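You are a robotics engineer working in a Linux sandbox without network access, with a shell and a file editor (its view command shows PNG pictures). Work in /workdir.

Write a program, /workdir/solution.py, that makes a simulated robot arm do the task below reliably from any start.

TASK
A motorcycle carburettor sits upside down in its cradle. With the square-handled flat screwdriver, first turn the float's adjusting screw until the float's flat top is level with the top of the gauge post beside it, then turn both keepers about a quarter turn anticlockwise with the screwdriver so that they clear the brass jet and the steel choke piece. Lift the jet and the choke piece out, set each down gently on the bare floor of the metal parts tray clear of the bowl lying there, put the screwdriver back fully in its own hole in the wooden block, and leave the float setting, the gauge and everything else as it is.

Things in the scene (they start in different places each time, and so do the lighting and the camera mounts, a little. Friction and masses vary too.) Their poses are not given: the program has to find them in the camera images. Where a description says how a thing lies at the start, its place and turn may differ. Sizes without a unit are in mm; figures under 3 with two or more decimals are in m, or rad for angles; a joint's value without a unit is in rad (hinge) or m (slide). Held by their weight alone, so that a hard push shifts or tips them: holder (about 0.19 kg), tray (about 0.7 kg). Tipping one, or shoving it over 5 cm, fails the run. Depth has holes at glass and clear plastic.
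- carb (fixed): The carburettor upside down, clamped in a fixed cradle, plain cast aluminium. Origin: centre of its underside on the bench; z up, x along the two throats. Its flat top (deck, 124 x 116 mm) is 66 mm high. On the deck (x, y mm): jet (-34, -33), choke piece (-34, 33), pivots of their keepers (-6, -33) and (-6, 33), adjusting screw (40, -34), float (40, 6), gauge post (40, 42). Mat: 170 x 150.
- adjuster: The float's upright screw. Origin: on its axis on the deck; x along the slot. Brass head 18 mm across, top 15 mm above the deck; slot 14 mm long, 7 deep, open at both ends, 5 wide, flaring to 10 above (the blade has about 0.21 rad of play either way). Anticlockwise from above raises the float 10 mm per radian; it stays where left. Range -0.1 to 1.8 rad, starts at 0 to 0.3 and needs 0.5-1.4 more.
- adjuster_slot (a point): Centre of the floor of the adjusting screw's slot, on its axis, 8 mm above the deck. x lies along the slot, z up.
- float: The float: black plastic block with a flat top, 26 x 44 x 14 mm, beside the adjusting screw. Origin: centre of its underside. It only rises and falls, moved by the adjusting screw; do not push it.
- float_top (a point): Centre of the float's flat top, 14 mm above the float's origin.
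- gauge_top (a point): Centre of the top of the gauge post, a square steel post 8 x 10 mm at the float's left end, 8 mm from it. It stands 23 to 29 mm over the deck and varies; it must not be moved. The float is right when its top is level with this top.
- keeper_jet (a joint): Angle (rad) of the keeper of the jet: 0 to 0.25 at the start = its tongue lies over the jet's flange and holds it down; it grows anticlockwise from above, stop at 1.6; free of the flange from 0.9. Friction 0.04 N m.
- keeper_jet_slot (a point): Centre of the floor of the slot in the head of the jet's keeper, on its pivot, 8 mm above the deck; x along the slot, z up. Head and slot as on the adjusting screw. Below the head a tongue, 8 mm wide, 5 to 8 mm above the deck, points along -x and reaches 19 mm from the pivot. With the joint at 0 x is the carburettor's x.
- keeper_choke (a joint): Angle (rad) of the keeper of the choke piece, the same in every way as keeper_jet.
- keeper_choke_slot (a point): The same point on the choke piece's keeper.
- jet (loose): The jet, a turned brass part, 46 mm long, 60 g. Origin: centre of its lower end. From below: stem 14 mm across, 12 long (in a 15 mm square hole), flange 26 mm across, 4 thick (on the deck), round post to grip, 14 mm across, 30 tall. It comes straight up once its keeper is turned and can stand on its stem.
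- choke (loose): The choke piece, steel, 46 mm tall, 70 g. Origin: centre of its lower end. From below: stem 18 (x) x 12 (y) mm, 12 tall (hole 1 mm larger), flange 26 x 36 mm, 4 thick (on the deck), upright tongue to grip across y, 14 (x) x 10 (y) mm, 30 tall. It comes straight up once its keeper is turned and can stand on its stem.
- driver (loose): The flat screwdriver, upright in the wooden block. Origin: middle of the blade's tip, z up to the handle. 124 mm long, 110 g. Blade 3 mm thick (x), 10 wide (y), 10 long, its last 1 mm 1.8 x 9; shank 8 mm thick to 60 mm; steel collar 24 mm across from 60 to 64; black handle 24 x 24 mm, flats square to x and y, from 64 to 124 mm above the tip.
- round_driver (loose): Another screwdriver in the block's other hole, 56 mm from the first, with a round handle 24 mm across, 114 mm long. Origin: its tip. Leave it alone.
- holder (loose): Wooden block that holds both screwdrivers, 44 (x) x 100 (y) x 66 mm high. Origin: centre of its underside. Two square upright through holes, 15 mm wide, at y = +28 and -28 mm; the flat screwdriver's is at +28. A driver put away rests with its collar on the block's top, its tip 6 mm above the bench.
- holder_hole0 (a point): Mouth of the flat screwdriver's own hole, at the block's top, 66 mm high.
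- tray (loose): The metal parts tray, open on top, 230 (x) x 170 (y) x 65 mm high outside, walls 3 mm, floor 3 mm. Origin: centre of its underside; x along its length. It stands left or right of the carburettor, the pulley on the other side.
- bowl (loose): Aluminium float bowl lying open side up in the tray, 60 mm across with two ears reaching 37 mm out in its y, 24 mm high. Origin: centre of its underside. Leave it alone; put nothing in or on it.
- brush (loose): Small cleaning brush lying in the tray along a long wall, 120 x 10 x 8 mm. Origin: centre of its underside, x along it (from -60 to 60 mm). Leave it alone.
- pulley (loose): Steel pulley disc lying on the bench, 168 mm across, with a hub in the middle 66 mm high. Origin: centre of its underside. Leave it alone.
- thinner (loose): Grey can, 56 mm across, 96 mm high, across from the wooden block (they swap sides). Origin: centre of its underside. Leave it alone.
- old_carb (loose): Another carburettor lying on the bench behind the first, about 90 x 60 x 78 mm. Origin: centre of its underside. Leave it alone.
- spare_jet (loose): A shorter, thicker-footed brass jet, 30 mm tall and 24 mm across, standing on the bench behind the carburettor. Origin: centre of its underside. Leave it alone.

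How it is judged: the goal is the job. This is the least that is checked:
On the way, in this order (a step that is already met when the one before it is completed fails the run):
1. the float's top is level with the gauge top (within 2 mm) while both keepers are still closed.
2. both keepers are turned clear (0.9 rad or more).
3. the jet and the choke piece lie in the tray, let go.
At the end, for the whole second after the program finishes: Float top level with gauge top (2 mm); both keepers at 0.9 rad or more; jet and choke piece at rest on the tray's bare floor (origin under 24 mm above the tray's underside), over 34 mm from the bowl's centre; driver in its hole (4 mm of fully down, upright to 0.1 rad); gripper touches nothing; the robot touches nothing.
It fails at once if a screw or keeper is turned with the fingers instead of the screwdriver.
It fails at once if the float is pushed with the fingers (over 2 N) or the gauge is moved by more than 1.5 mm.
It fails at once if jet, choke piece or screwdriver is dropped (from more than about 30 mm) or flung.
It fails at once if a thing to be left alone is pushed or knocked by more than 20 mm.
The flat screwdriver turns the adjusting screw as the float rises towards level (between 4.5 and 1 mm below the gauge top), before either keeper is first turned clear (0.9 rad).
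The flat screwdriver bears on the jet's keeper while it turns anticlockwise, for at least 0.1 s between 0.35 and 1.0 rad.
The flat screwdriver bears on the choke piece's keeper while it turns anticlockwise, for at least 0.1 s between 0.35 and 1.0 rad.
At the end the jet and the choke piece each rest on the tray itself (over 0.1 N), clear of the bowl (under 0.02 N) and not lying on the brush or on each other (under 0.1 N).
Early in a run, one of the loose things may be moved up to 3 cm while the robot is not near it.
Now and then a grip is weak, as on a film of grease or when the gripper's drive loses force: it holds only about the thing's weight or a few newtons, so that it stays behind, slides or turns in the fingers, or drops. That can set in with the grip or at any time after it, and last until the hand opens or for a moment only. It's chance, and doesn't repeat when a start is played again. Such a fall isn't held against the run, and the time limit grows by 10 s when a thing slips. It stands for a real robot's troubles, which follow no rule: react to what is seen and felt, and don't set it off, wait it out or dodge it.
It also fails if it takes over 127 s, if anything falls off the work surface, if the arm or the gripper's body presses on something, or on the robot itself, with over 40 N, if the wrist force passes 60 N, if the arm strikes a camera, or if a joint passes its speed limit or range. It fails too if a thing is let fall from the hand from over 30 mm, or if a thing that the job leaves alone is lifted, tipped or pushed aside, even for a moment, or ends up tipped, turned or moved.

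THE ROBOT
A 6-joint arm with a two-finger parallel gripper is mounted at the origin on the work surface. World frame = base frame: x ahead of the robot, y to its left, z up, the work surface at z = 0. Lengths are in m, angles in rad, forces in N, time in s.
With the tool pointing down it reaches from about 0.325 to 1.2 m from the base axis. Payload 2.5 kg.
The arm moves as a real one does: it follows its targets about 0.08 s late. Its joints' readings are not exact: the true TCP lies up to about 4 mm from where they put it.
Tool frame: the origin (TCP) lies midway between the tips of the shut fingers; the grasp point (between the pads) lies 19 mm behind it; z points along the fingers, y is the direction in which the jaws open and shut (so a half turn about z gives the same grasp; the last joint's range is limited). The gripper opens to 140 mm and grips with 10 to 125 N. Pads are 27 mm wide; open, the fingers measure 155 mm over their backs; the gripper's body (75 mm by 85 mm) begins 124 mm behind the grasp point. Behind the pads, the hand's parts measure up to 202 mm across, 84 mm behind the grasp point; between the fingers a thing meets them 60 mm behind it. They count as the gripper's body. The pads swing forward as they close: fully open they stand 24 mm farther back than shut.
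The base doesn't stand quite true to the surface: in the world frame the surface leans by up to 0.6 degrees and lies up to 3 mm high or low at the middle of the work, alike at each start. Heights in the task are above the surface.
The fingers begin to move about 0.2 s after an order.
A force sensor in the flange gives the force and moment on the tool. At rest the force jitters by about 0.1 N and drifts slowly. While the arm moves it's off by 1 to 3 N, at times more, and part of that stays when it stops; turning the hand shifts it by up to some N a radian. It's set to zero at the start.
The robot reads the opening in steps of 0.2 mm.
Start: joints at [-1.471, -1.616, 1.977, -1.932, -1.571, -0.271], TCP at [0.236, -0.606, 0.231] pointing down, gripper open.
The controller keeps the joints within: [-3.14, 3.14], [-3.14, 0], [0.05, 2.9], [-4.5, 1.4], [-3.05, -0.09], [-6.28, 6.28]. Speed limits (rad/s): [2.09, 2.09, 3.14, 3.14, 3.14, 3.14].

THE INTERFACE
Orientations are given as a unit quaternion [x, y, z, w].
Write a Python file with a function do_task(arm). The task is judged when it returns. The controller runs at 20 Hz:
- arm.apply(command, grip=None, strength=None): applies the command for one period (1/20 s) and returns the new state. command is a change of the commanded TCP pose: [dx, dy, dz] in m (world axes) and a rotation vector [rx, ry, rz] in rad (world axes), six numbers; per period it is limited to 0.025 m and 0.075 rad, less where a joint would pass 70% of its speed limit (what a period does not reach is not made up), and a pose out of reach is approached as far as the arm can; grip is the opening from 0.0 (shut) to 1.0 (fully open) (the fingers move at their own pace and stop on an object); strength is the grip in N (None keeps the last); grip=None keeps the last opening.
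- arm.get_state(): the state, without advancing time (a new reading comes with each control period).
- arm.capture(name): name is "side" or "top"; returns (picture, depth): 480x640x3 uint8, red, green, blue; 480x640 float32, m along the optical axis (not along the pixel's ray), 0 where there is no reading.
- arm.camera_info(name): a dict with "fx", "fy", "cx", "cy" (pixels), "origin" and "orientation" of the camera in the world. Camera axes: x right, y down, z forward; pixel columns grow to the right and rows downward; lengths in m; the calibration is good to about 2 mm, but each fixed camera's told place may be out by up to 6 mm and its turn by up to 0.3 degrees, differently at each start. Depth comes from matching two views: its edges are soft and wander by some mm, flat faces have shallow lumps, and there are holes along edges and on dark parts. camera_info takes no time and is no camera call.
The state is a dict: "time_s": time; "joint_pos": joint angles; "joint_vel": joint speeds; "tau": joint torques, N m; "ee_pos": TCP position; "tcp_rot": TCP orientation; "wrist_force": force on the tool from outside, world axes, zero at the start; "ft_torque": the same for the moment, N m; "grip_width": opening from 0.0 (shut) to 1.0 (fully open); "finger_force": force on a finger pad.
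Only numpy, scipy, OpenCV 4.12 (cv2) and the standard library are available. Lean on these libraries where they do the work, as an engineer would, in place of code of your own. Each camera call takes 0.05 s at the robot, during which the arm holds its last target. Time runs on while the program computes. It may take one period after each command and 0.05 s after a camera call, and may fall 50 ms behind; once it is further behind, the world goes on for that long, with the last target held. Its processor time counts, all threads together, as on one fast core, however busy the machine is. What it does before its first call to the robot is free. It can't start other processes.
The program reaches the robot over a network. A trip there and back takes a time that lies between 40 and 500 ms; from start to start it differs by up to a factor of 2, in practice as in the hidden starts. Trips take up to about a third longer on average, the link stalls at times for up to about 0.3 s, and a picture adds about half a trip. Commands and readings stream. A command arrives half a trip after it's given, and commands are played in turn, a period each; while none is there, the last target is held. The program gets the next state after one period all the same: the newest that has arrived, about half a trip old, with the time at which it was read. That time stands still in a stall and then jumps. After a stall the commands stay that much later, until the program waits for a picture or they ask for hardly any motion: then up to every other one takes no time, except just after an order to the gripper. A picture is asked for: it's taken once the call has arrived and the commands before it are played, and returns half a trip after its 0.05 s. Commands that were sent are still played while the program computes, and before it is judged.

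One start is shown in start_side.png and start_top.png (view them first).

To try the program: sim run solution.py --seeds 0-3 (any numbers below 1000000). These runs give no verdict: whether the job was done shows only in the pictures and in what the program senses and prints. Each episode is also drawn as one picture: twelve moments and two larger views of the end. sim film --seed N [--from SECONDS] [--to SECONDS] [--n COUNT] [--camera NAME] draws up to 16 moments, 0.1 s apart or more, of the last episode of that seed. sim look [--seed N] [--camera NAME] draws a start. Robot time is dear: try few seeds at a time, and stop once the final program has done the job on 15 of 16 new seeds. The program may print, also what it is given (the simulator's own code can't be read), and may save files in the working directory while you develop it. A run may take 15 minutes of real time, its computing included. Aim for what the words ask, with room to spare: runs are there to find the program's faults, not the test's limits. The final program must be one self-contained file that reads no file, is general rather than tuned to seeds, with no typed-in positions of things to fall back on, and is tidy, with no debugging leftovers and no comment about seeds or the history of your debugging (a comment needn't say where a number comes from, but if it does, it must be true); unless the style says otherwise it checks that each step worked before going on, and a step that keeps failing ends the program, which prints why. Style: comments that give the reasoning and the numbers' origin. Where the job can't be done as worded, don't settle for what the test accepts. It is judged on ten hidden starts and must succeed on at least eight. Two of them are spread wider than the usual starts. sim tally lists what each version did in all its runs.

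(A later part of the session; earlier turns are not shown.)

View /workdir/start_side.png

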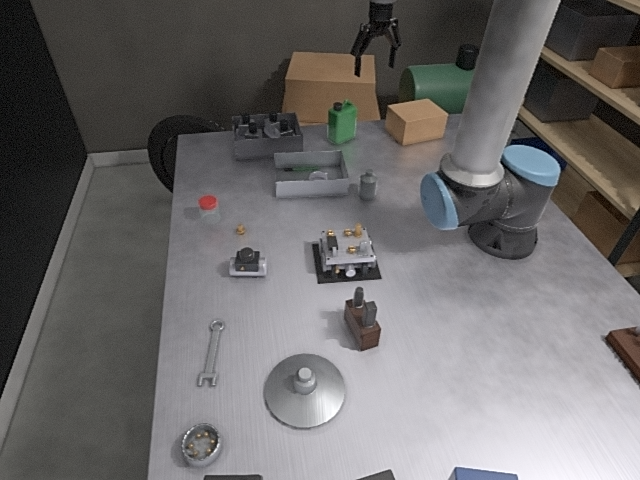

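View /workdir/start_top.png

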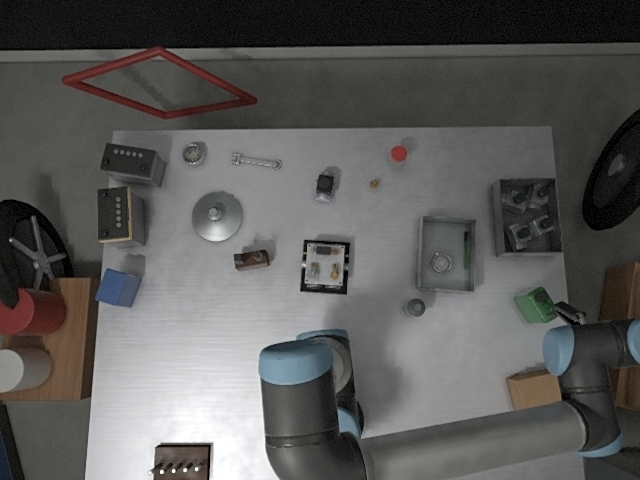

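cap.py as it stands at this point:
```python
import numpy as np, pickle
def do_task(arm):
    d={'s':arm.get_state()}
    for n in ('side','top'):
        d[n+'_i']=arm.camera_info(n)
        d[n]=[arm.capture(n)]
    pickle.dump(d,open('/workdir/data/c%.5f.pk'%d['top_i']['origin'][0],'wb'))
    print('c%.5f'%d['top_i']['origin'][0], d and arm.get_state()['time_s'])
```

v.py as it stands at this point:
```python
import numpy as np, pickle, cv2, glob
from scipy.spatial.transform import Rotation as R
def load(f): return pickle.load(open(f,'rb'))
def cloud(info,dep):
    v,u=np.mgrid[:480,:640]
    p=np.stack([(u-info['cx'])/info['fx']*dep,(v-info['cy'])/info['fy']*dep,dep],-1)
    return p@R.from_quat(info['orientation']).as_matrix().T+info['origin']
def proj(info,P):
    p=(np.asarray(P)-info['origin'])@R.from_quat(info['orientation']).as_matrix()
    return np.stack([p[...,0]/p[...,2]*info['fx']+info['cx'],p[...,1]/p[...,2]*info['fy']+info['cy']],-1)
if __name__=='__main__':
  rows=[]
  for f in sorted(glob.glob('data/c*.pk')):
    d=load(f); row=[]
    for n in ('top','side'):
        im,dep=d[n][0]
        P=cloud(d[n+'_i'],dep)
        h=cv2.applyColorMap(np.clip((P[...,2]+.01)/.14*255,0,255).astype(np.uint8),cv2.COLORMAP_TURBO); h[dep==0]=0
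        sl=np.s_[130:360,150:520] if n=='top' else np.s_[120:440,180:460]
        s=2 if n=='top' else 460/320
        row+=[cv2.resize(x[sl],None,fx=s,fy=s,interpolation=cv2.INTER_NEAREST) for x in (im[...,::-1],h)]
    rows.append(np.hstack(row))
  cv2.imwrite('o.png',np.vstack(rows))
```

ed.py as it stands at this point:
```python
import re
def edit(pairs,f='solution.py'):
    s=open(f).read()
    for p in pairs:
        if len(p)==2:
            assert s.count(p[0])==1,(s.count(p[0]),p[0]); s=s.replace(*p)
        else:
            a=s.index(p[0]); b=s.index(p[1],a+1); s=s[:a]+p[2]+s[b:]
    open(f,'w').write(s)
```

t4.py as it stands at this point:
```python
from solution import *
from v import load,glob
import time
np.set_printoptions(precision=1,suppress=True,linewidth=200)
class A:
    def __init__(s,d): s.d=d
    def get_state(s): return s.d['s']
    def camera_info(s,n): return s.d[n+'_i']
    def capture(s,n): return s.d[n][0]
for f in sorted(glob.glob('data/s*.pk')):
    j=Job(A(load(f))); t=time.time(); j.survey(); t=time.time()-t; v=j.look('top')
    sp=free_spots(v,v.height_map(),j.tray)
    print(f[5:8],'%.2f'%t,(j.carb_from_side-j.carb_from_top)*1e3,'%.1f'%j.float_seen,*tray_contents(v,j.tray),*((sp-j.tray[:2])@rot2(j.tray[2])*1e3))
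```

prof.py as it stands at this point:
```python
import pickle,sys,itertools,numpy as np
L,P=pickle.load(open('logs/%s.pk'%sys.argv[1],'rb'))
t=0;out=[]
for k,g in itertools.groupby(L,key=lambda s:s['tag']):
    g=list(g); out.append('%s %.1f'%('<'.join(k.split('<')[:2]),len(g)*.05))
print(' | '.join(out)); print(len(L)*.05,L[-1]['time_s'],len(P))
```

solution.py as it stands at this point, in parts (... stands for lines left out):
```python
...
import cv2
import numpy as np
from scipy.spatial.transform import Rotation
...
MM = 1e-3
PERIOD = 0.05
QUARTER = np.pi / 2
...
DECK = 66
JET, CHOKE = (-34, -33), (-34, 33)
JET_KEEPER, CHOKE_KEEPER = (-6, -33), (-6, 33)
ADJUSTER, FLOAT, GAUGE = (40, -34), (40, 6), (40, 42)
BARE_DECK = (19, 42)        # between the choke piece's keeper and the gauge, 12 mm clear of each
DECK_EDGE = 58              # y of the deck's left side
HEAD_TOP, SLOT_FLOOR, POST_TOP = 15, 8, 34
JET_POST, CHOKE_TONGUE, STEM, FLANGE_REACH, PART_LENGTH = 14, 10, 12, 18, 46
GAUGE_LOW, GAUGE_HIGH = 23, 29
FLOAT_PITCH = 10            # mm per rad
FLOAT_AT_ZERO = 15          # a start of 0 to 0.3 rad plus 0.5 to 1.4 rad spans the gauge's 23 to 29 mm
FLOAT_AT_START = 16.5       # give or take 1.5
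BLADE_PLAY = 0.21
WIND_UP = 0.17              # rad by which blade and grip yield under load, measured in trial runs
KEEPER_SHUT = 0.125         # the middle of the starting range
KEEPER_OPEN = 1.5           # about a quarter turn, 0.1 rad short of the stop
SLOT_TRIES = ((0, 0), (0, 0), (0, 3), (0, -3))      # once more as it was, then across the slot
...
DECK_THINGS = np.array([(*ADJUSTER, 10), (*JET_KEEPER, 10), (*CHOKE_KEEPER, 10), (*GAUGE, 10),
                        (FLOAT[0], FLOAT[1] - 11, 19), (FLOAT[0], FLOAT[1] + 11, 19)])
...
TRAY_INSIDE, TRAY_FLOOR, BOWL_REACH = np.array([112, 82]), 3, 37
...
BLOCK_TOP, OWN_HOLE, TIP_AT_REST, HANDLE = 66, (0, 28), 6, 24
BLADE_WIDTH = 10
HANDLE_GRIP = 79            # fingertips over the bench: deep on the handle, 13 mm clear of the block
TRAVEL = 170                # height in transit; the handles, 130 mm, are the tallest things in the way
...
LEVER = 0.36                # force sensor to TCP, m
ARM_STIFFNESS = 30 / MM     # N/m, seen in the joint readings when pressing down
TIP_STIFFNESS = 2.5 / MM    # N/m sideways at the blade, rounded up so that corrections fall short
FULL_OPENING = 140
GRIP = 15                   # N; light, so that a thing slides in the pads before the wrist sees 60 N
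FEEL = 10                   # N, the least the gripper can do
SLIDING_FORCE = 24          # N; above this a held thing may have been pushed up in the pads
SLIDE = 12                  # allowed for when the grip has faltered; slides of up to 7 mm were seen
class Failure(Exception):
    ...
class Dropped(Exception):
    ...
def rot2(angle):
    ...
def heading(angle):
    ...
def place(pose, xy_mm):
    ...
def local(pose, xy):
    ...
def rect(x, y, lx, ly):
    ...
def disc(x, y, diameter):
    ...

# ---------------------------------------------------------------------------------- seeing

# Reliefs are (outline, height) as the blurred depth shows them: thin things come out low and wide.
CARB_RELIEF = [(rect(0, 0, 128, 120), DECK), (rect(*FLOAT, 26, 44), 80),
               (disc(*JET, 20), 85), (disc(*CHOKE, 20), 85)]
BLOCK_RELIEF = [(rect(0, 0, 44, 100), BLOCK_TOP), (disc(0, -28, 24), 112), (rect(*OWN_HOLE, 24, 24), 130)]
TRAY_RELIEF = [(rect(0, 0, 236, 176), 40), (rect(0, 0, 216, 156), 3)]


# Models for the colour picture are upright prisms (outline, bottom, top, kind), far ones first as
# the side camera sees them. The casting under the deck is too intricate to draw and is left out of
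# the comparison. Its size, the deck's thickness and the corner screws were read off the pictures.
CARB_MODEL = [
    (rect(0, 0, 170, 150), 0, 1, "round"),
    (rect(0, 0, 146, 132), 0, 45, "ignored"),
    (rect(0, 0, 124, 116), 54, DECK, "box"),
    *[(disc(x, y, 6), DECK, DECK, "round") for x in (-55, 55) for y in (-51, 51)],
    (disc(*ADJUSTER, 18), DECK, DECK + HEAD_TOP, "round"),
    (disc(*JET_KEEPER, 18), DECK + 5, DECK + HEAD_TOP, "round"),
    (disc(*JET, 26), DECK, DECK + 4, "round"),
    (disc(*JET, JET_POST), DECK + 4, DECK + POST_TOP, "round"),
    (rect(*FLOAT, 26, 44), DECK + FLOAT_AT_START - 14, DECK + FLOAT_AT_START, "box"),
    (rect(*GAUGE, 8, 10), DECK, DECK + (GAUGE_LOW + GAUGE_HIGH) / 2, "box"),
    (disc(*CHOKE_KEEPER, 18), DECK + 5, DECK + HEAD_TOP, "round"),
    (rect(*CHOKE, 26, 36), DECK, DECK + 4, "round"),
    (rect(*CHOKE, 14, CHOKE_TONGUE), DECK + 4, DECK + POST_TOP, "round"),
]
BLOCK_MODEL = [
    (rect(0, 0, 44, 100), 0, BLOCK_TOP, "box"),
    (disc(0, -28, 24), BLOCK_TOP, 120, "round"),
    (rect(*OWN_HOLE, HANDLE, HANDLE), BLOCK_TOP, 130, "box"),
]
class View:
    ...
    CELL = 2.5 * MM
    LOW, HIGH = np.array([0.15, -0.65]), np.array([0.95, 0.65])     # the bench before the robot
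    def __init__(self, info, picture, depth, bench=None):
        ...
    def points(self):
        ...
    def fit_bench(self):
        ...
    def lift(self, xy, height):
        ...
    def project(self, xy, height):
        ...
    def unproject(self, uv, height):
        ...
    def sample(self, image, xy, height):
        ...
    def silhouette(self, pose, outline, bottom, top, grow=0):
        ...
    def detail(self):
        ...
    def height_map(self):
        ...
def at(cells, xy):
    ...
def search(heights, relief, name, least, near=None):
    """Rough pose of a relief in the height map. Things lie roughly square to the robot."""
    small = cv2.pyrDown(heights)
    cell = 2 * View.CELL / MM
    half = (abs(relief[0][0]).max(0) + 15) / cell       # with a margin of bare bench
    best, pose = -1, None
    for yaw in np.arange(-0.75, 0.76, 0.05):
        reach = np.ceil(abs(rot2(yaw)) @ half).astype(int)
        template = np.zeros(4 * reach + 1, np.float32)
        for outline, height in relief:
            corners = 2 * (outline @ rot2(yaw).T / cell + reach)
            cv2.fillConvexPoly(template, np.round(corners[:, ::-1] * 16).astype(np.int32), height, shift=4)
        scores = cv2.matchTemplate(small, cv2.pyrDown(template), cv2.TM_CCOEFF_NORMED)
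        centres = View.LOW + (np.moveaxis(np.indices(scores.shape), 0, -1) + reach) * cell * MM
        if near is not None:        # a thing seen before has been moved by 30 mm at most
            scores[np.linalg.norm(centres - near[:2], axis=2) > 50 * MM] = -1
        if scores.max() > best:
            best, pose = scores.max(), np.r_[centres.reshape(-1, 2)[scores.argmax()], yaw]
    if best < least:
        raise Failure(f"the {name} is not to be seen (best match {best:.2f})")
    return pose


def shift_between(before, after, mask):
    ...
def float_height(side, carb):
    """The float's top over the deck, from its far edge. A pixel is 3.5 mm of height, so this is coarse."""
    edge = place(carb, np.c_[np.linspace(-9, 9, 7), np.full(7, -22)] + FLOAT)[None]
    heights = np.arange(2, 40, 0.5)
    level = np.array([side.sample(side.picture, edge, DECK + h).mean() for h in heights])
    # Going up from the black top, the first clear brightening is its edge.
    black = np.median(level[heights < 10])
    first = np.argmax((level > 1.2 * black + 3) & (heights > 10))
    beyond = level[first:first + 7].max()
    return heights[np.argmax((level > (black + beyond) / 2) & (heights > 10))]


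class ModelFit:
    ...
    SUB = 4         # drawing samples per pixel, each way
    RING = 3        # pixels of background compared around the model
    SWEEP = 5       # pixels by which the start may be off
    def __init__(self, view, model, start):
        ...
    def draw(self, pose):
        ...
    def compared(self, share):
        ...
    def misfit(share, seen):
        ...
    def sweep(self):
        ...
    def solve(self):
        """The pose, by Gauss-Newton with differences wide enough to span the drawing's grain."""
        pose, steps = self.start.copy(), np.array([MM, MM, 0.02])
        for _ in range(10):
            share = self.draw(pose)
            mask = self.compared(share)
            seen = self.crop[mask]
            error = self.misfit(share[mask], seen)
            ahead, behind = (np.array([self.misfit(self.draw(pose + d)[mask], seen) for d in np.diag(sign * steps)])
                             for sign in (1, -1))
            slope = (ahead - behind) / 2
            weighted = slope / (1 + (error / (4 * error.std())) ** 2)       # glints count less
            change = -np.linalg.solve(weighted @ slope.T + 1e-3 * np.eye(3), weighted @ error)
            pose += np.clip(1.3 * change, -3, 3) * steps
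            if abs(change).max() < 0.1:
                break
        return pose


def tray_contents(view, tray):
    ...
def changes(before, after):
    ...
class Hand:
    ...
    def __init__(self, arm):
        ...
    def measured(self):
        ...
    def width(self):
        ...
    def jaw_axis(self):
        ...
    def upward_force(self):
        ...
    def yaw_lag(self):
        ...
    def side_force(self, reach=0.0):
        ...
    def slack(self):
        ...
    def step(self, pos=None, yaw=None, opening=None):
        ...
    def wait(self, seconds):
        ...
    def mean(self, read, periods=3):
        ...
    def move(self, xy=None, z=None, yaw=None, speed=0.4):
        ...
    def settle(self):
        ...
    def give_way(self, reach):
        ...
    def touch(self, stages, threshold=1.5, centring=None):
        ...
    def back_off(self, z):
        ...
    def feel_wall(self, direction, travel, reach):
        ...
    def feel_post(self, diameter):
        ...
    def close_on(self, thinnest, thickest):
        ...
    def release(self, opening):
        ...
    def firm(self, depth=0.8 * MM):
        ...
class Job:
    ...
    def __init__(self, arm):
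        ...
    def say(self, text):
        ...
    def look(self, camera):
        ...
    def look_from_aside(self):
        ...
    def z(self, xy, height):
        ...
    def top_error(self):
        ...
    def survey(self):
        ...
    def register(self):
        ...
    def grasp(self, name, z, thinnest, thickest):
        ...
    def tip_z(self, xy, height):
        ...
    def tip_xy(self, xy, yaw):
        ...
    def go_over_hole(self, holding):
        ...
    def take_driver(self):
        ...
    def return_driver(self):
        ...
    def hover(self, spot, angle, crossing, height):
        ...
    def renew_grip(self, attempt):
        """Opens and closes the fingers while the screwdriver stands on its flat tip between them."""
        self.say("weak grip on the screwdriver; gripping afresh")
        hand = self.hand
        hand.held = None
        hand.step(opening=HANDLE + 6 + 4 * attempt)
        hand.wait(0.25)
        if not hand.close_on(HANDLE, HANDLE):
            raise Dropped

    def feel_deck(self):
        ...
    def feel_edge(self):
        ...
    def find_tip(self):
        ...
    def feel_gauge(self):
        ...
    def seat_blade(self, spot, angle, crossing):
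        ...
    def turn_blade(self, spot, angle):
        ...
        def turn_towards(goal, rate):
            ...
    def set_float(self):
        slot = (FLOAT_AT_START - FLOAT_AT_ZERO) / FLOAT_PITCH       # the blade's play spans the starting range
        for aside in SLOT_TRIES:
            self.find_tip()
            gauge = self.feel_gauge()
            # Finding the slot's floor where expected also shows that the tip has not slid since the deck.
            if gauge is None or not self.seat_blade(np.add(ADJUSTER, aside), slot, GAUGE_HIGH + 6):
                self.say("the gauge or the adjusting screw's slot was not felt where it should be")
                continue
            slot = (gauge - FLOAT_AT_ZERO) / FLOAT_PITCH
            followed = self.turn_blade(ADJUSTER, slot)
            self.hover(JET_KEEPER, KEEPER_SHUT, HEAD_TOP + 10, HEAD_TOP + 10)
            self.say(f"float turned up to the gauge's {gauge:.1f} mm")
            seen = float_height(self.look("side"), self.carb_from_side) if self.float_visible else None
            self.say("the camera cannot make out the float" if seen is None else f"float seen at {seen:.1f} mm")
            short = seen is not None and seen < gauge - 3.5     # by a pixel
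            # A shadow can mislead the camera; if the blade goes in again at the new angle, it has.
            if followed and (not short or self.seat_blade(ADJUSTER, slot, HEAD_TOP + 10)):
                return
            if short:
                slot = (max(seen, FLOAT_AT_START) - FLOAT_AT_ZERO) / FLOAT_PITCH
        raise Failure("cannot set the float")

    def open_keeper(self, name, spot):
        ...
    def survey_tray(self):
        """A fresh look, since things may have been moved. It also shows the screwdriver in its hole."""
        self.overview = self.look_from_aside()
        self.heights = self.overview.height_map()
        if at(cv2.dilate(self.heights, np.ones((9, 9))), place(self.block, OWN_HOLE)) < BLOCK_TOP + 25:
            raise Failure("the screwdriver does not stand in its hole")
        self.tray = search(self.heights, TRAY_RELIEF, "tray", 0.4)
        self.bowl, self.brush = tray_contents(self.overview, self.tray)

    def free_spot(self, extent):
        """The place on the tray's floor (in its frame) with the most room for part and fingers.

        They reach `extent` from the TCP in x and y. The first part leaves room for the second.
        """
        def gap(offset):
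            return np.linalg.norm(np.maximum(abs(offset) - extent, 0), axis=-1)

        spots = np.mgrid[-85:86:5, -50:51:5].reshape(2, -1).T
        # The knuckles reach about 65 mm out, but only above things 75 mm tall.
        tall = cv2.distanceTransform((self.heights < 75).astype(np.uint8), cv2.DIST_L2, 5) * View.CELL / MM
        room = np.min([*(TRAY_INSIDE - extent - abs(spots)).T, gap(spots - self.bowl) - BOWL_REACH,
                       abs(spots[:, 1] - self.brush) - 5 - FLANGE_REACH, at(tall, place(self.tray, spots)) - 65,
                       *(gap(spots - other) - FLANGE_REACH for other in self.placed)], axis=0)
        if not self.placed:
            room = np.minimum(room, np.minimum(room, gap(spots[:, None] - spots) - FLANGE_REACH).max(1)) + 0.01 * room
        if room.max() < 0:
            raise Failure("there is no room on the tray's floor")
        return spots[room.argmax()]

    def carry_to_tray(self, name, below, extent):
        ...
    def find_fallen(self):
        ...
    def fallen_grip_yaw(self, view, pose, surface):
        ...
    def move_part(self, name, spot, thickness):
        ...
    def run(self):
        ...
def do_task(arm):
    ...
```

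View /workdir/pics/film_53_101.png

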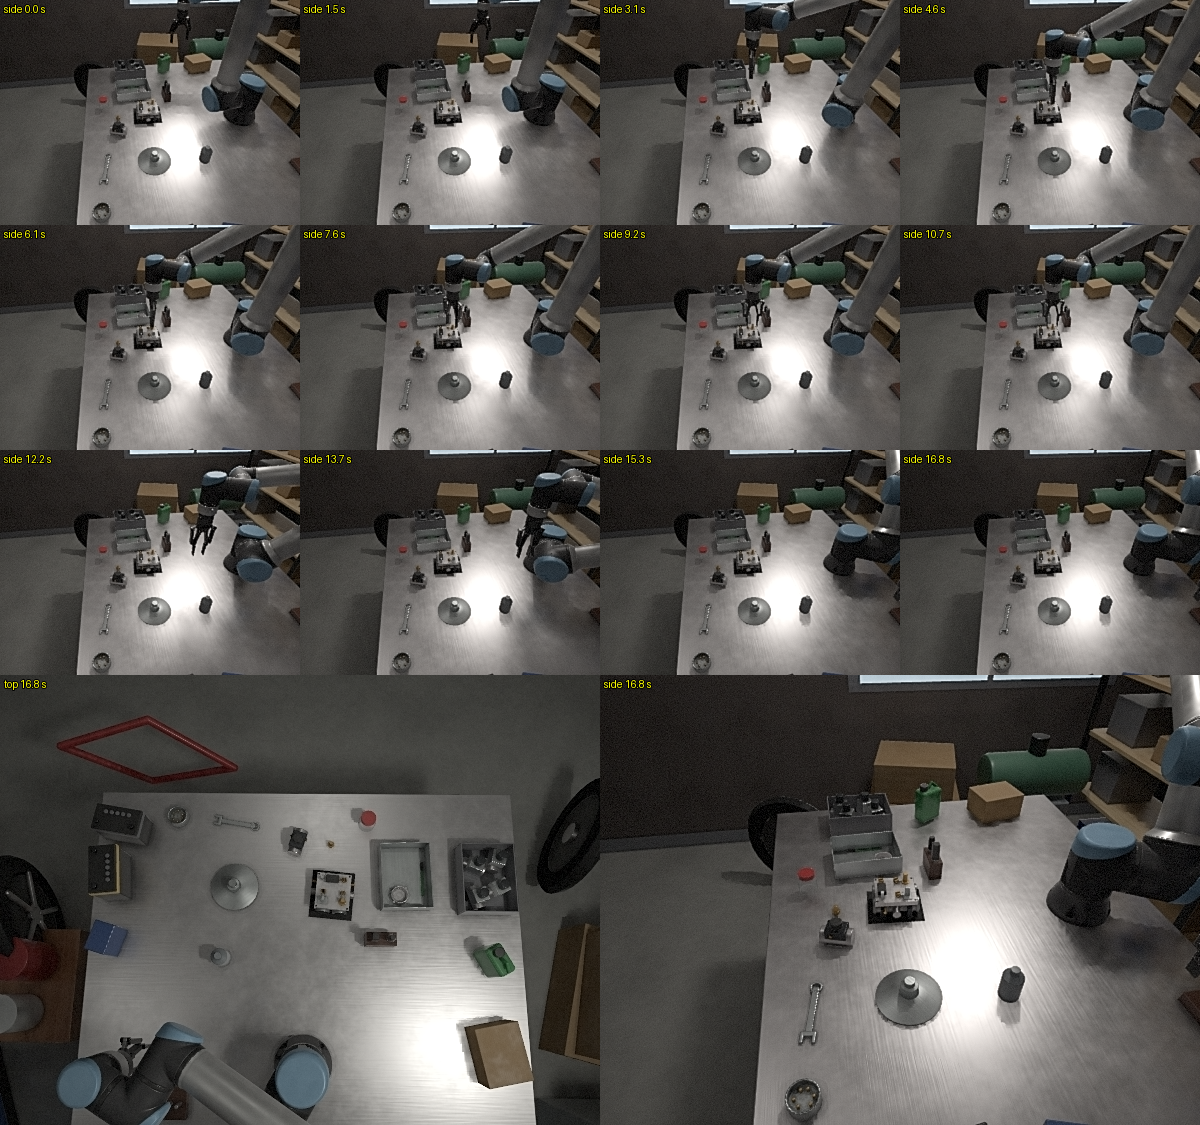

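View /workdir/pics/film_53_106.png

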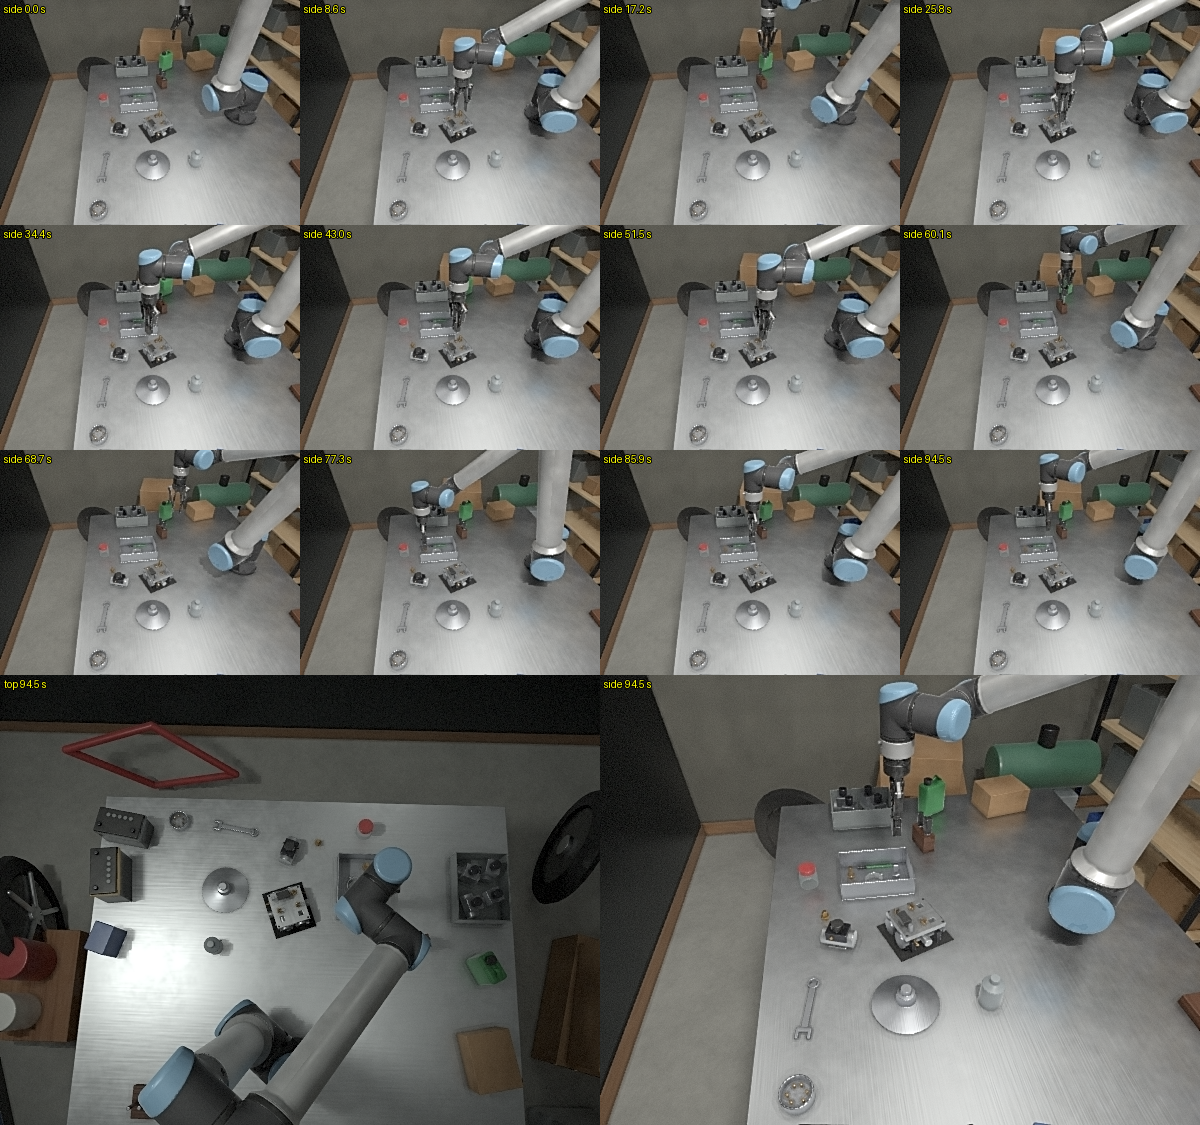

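```bash
cd /workdir; sim run cap.py --seeds 101 > cap.log;  sim run cap.py --seeds 20-49 >> cap.log; python3 - <<'E'
import re,os
t=open('/workdir/cap.log').read()
for k,v in re.findall(r'seed (\d+):.*?(c0\.\d+)',t,re.S): os.rename(f'/workdir/data/{v}.pk',f'/workdir/data/s{int(k):02d}.pk')
E
cat > t6.py <<'E'
import solution
from solution import *
from v import load,glob
import inspect
src=inspect.getsource(search).replace('return pose','return pose,best'); exec(src)
ims=[]
for f in sorted(glob.glob('data/s*.pk')):
    d=load(f); v=View(d['top_i'],*d['top'][0]); H=v.height_map(); o=[]
    for rel in (CARB_RELIEF,BLOCK_RELIEF,TRAY_RELIEF):
        p,b=search(H,rel,'',0); H2=H.copy(); c=((p[:2]-View.LOW)/View.CELL).astype(int); r=int(abs(rel[0][0]).max()/2.5*1.3)+6
        H2[max(c[0]-r,0):c[0]+r,max(c[1]-r,0):c[1]+r]=np.random.randn(*H2[max(c[0]-r,0):c[0]+r,max(c[1]-r,0):c[1]+r].shape); p2,b2=search(H2,rel,'',0)
        o.append((p,b,p2,b2))
    if min(x[1]-x[3] for x in o)<float(__import__('sys').argv[1]):
        print(f[5:9],*['%s %.2f / %s %.2f ;'%(p.round(2),b,p2[:2].round(2),b2) for p,b,p2,b2 in o]); ims.append(cv2.applyColorMap(np.clip(H*1.8+20,0,255).astype(np.uint8),cv2.COLORMAP_TURBO)[::-1,::-1])
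ims=ims[:6]; ims+=[np.zeros((321,521,3),np.uint8)]*(6-len(ims)); cv2.imwrite('o.png',np.vstack([np.hstack(ims[:3]),np.hstack(ims[3:])]))
E
python3 t6.py 0.07
```

View /workdir/o.png

```text
s22. [0.56 0.06 0.2 ] 0.94 / [0.58 0.29] 0.76 ; [0.2  0.06 0.  ] 1.00 / [ 0.38 -0.32] 0.96 ; [ 0.62 -0.2   0.05] 0.69 / [ 0.5  -0.34] 0.25 ;
s42. [ 0.59 -0.02 -0.1 ] 0.93 / [ 0.57 -0.23] 0.78 ; [0.2  0.05 0.05] 0.95 / [ 0.37 -0.38] 0.95 ; [0.6  0.21 0.05] 0.68 / [0.79 0.36] 0.23 ;
s45. [ 0.6  -0.09  0.1 ] 0.93 / [ 0.57 -0.29] 0.81 ; [0.2  0.03 0.15] 1.00 / [0.39 0.28] 0.93 ; [0.63 0.17 0.1 ] 0.71 / [ 0.62 -0.46] 0.24 ;
```

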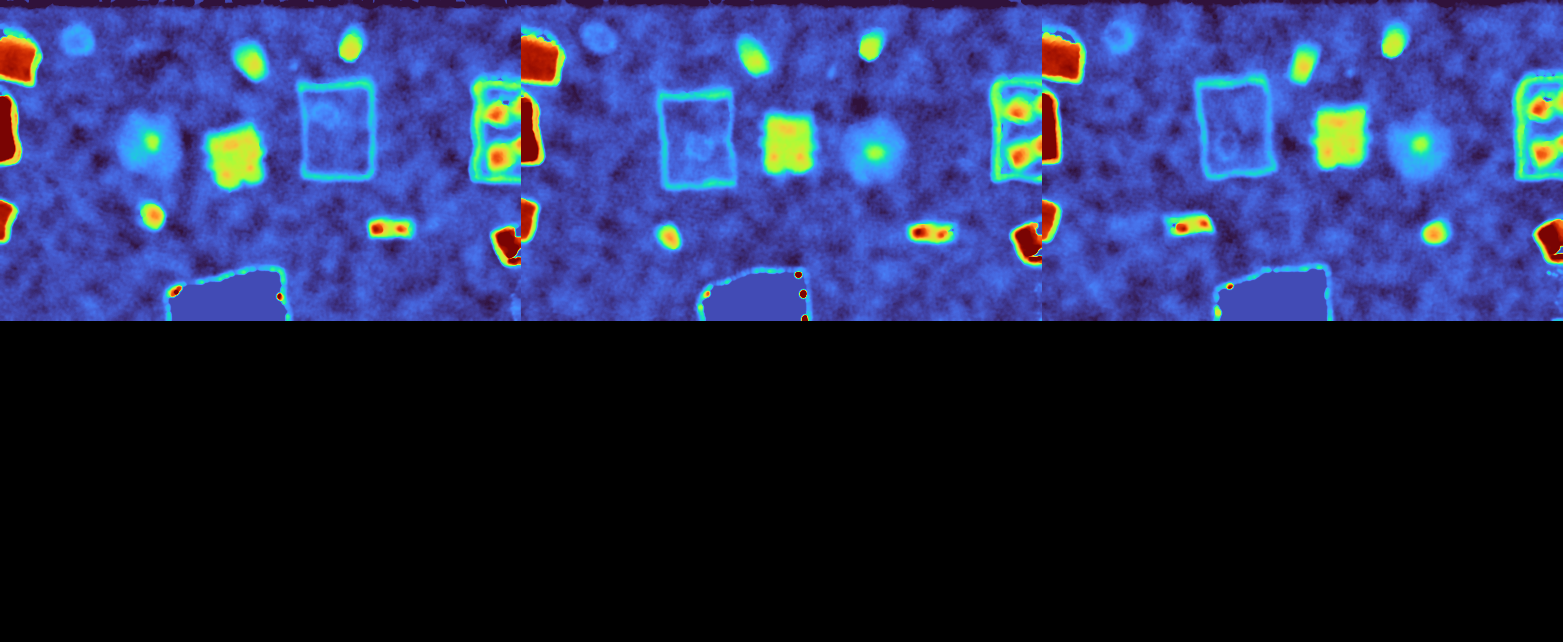

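```bash
cd /workdir; python3 - <<'E'
from ed import edit
edit([
("""        scores = cv2.matchTemplate(small, cv2.pyrDown(template), cv2.TM_CCOEFF_NORMED)
""","""        template = cv2.pyrDown(template)
        scores = cv2.matchTemplate(small, template, cv2.TM_CCOEFF_NORMED)
        # Correlation ignores scale, so even a flat place can score high: ask for the height too.
        scale = cv2.matchTemplate(small, template, cv2.TM_CCOEFF) / (template.var() * template.size)
        scores *= np.clip(scale / 0.6, 0, 1)
"""),
("HANDLE + 6 + 4 * attempt","HANDLE + 10 + 4 * attempt"),
])
E
python3 t6.py 0.2 | cut -c1-200
cat > t7.py <<'E'
from solution import *
from v import load,glob
import pickle
np.set_printoptions(precision=1,suppress=True,linewidth=200)
class A:
    def __init__(s,P,st): s.P=P;s.k=0;s.st=st
    def get_state(s): return s.st
    def camera_info(s,n): return s.P[s.k][1]
    def capture(s,n): s.k+=1; return s.P[s.k-1][2]
def fh2(side,carb):
    edge = place(carb, np.c_[np.linspace(-9, 9, 7), np.full(7, -22)] + FLOAT)[None]
    heights = np.arange(2, 40, 0.5)
    level = np.array([side.sample(side.picture, edge, DECK + h)[0,:,0] for h in heights])
    level=(level[:,:-2]+level[:,1:-1]+level[:,2:])/3
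    out=[]
    for l in level.T:
        black=np.median(l[(heights>5)&(heights<13)]); first=np.argmax((l>1.15*black+3)&(heights>11)); b=l[first:first+7].max(); out.append(heights[np.argmax((l>(black+b)/2)&(heights>11))])
    return np.sort(out)[1]
cases=[]
for f in sorted(glob.glob('data/s*.pk')):
    d=load(f); cases.append((f[5:9],[(n,d[n+'_i'],d[n][0]) for n in ('top','side')],d['s']))
a=[];ims=[]
for n,P,st in cases:
    j=Job(A(P,st)); j.survey(); s=j.block_view; r=(float_height(s,j.carb_from_side),fh2(s,j.carb_from_side)); a.append(r)
    dd=(j.carb_from_side-j.carb_from_top)*1e3
    top=View(P[0][1],*P[0][2]); j.overview=top; j.heights=top.height_map(); j.tray=search(j.heights,TRAY_RELIEF,'',.4); j.bowl,j.brush=tray_contents(top,j.tray)
    s1=j.free_spot(np.array((15,30))); j.placed=[s1]; s2=j.free_spot(np.array((15,30)))
    g=np.moveaxis(np.mgrid[-130:131:2, -100:101:2], 0, -1); im=top.sample(top.picture,place(j.tray,g),15); im=np.clip(im/np.median(im)*110,0,255).astype(np.uint8)[...,::-1].copy()
    px=lambda p:(int(p[1]+100)//2,int(p[0]+130)//2)
    cv2.circle(im,px(j.bowl),19,(0,0,255)); cv2.line(im,px((-130,j.brush)),px((-100,j.brush)),(0,255,0))
    for q in (s1,s2): cv2.rectangle(im,px(q-(15,30)),px(q+(15,30)),(255,255,0))
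    ims.append(im)
    if abs(r[0]-16.5)>3 or abs(r[1]-16.5)>3 or abs(dd[:2]).max()>12 or abs(dd[2])>20: print(n,r,dd)
ims+=[ims[0]*0]*(-len(ims)%13); cv2.imwrite('o.png',cv2.resize(np.vstack([np.hstack(ims[i:i+13]) for i in range(0,len(ims),13)]),None,fx=1.4,fy=1.4))
for n,g in (('0.24578',26.4),('0.22832',25.8),('0.23977',26.7),('0.25280',25.4),('0.22939',27),('0.23826',22.6),('0.26543',23),('0.22508',25.1),('0.26027',25.7),('0.23870',24.6),('0.26516',24.5),('0.23531',25.8),('0.23924',27.3),('0.26631',27.3),('0.24899',24.1),('0.26190',24.1)):
    L,P=pickle.load(open('logs/%s.pk'%n,'rb')); j=Job(A(P,L[0])); j.survey()
    p=[p for p in P if p[0]=='side' and 'hover' in L[p[3]-1]['tag']][0]; v=View(p[1],*p[2],j.benches['side'])
    print('%.1f/%.1f'%(float_height(v,j.carb_from_side)-g,fh2(v,j.carb_from_side)-g),end=' ')
E
OMP_NUM_THREADS=1 python3 t7.py
```

View /workdir/o.png

```text
s02. [0.48 0.04 0.  ] 0.94 / [ 0.36 -0.3 ] 0.46 ; [ 0.38 -0.3  -0.05] 0.95 / [0.25 0.42] 0.75 ; [ 0.46  0.34 -0.1 ] 0.72 / [ 0.49 -0.29] 0.28 ;
s06. [ 0.6   0.03 -0.1 ] 0.92 / [ 0.55 -0.24] 0.42 ; [ 0.36 -0.29 -0.25] 0.97 / [0.76 0.08] 0.78 ; [ 0.58  0.34 -0.05] 0.77 / [ 0.47 -0.3 ] 0.25 ;
s16. [ 0.54  0.07 -0.25] 0.94 / [0.59 0.26] 0.44 ; [ 0.34  0.33 -0.15] 0.95 / [0.74 0.02] 0.80 ; [ 0.5  -0.18 -0.05] 0.51 / [0.36 0.1 ] 0.22 ;
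s26. [ 0.59 -0.14  0.15] 0.94 / [ 0.34 -0.24] 0.36 ; [ 0.36 -0.23  0.25] 0.95 / [0.76 0.03] 0.76 ; [0.54 0.32 0.05] 0.74 / [ 0.48 -0.18] 0.22 ;
s30. [ 0.49 -0.05 -0.15] 0.94 / [ 0.7  -0.57] 0.39 ; [0.43 0.2  0.2 ] 0.97 / [0.78 0.05] 0.78 ; [0.52 0.38 0.  ] 0.70 / [0.45 0.04] 0.21 ;
s35. [ 0.6  -0.03 -0.25] 0.94 / [0.38 0.38] 0.41 ; [0.4  0.38 0.25] 0.94 / [0.72 0.09] 0.76 ; [ 0.48 -0.32  0.1 ] 0.67 / [0.61 0.05] 0.23 ;
s39. [ 0.56 -0.05 -0.35] 0.94 / [ 0.46 -0.29] 0.46 ; [ 0.44 -0.28 -0.2 ] 0.94 / [0.74 0.02] 0.87 ; [ 0.62 -0.24 -0.05] 0.70 / [ 0.5  -0.12] 0.20 ;
s47. [ 0.52 -0.03  0.3 ] 0.95 / [ 0.56 -0.57] 0.40 ; [0.36 0.41 0.  ] 0.95 / [0.76 0.06] 0.79 ; [ 0.59  0.3  -0.1 ] 0.69 / [ 0.54 -0.11] 0.16 ;
s01. (np.float64(16.0), np.float64(14.5)) [  2.9 -14.8  -1.1]
s03. (np.float64(15.5), np.float64(13.0)) [ 0.8  8.2 -7.3]
s11. (np.float64(14.5), np.float64(14.0)) [ 13.2  -5.2 -19.7]
s16. (np.float64(35.5), np.float64(15.0)) [9.1 2.9 2.1]
s21. (np.float64(14.0), np.float64(13.0)) [-9.8 -5.4 -2.1]
s24. (np.float64(13.5), np.float64(12.5)) [10.3 -8.  -0. ]
s27. (np.float64(13.0), np.float64(12.5)) [-10.1   9.1  -7.5]
s28. (np.float64(24.0), np.float64(16.0)) [ 2.3 -6.9 -7.9]
s31. (np.float64(15.0), np.float64(14.0)) [-13.7  -4.4   8.4]
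s44. (np.float64(13.0), np.float64(13.0)) [-3.2 -6.8 -2.7]
s47. (np.float64(13.5), np.float64(13.0)) [-7.4  2.1 -2.8]
s49. (np.float64(13.5), np.float64(13.0)) [2.1 0.7 2.1]
-0.9/-1.4 -1.3/-1.8 0.8/-1.2 -0.9/-1.9 0.5/0.5 0.9/-2.1 -0.5/-4.0 -0.1/-1.1 0.3/-0.7 -1.1/-1.1 0.0/-0.5 -1.8/-2.8 5.2/2.2 -0.3/-0.8 -0.6/-2.1 2.4/1.4
```

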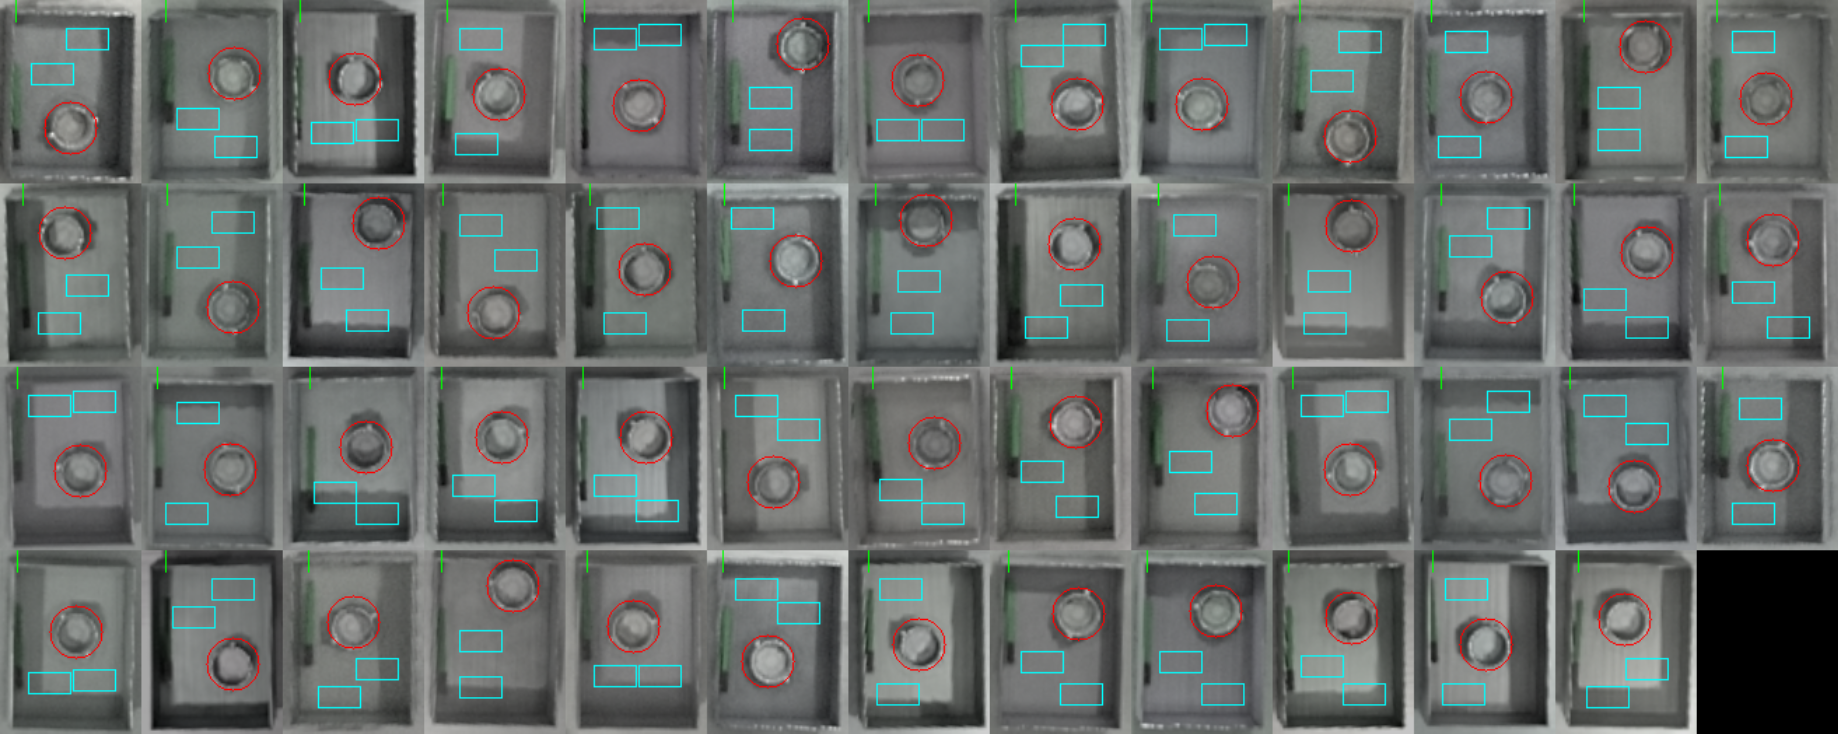

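```bash
cd /workdir; cat > t8.py <<'E'
from solution import *
from v import load,glob
import inspect
src=inspect.getsource(search).replace('return pose','return pose,best,sc').replace("            best, pose =","            sc=scale.ravel()[scores.argmax()]\n            best, pose ="); exec(src)
R=[]
for f in sorted(glob.glob('data/s*.pk')):
    d=load(f); v=View(d['top_i'],*d['top'][0]); H=v.height_map(); o=[]
    for rel in (CARB_RELIEF,BLOCK_RELIEF,TRAY_RELIEF):
        p,b,s=search(H,rel,'',0); H2=H.copy(); c=((p[:2]-View.LOW)/View.CELL).astype(int); r=int(abs(rel[0][0]).max()/2.5*1.3)+6
        H2[max(c[0]-r,0):c[0]+r,max(c[1]-r,0):c[1]+r]=0; p2,b2,s2=search(H2,rel,'',0); o+=[b,s,b2,s2]
    R.append(o)
R=np.array(R); np.set_printoptions(precision=2,suppress=True); print(R.min(0),R.max(0),R[R[:,6].argmax()],sep='\n')
E
python3 t8.py
```

```text
[0.92 0.77 0.35 0.28 0.91 0.73 0.58 0.47 0.51 0.51 0.15 0.42]
[0.96 0.91 0.49 0.5  0.98 0.88 0.87 0.6  0.77 0.78 0.28 0.77]
[0.94 0.9  0.46 0.46 0.94 0.86 0.87 0.6  0.7  0.63 0.2  0.59]
```

```bash
cd /workdir; python3 - <<'E'
from ed import edit
edit([
("np.clip(scale / 0.6, 0, 1)","np.clip(scale / 0.8, 0, 1)        # true matches reach about 0.8"),
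("236, 176), 40)","236, 176), 28)"),
('"tray", 0.4)','"tray", 0.35)'),
("- 5 - FLANGE_REACH, at(tall","- 5 - extent[1], at(tall"),
('''A pixel is 3.5 mm of height, so this is coarse."""''','''A pixel is 3.5 mm of height, so this is coarse.

    Something dark behind the edge makes it read high, so only a low reading tells anything.
    """'''),
('f"float seen at {seen:.1f} mm"','f"float seen at about {seen:.0f} mm"'),
])
E
python3 t8.py; python3 - <<'E'
from solution import *
from v import load,glob
import pickle,inspect,solution
exec(inspect.getsource(search).replace('return pose','return pose,best'))
L,P=pickle.load(open('logs/0.22832.pk','rb')); print(search(View(P[6][1],*P[6][2]).height_map(),BLOCK_RELIEF[:2],'',0,near=np.array([.41,-.22])))
import textwrap
exec(textwrap.dedent(inspect.getsource(Job.free_spot)).replace('return spots[room.argmax()]','return spots[room.argmax()],room.max()'))
class J: pass
o=[]
for f in sorted(glob.glob('data/s*.pk')):
    d=load(f); v=View(d['top_i'],*d['top'][0]); j=J(); j.heights=v.height_map(); j.tray=search(j.heights,TRAY_RELIEF,'',.35)[0]; j.bowl,j.brush=tray_contents(v,j.tray); r=[]
    for e in ((15,30),(25,40)):
        try:
            j.placed=[]; s,a=free_spot(j,np.array(e)); j.placed=[s]; r.append(min(a,free_spot(j,np.array(e))[1]))
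        except Failure: r.append(-1)
    o.append(r)
print(np.sort(o,0)[:12].round().T)
E
```

```text
[0.91 0.79 0.26 0.28 0.83 0.73 0.44 0.47 0.56 0.73 0.19 0.62]
[0.96 0.91 0.37 0.5  0.98 0.88 0.65 0.6  0.76 1.12 0.3  1.12]
[0.94 0.9  0.35 0.46 0.94 0.86 0.65 0.6  0.69 0.91 0.22 0.89]
(array([ 0.41 , -0.225, -0.1  ]), np.float32(0.91070145))
[[12. 12. 12. 12. 12. 12. 14. 14. 14. 14. 14. 15.]
 [ 2.  2.  2.  2.  2.  2.  2.  2.  2.  3.  3.  3.]]
```

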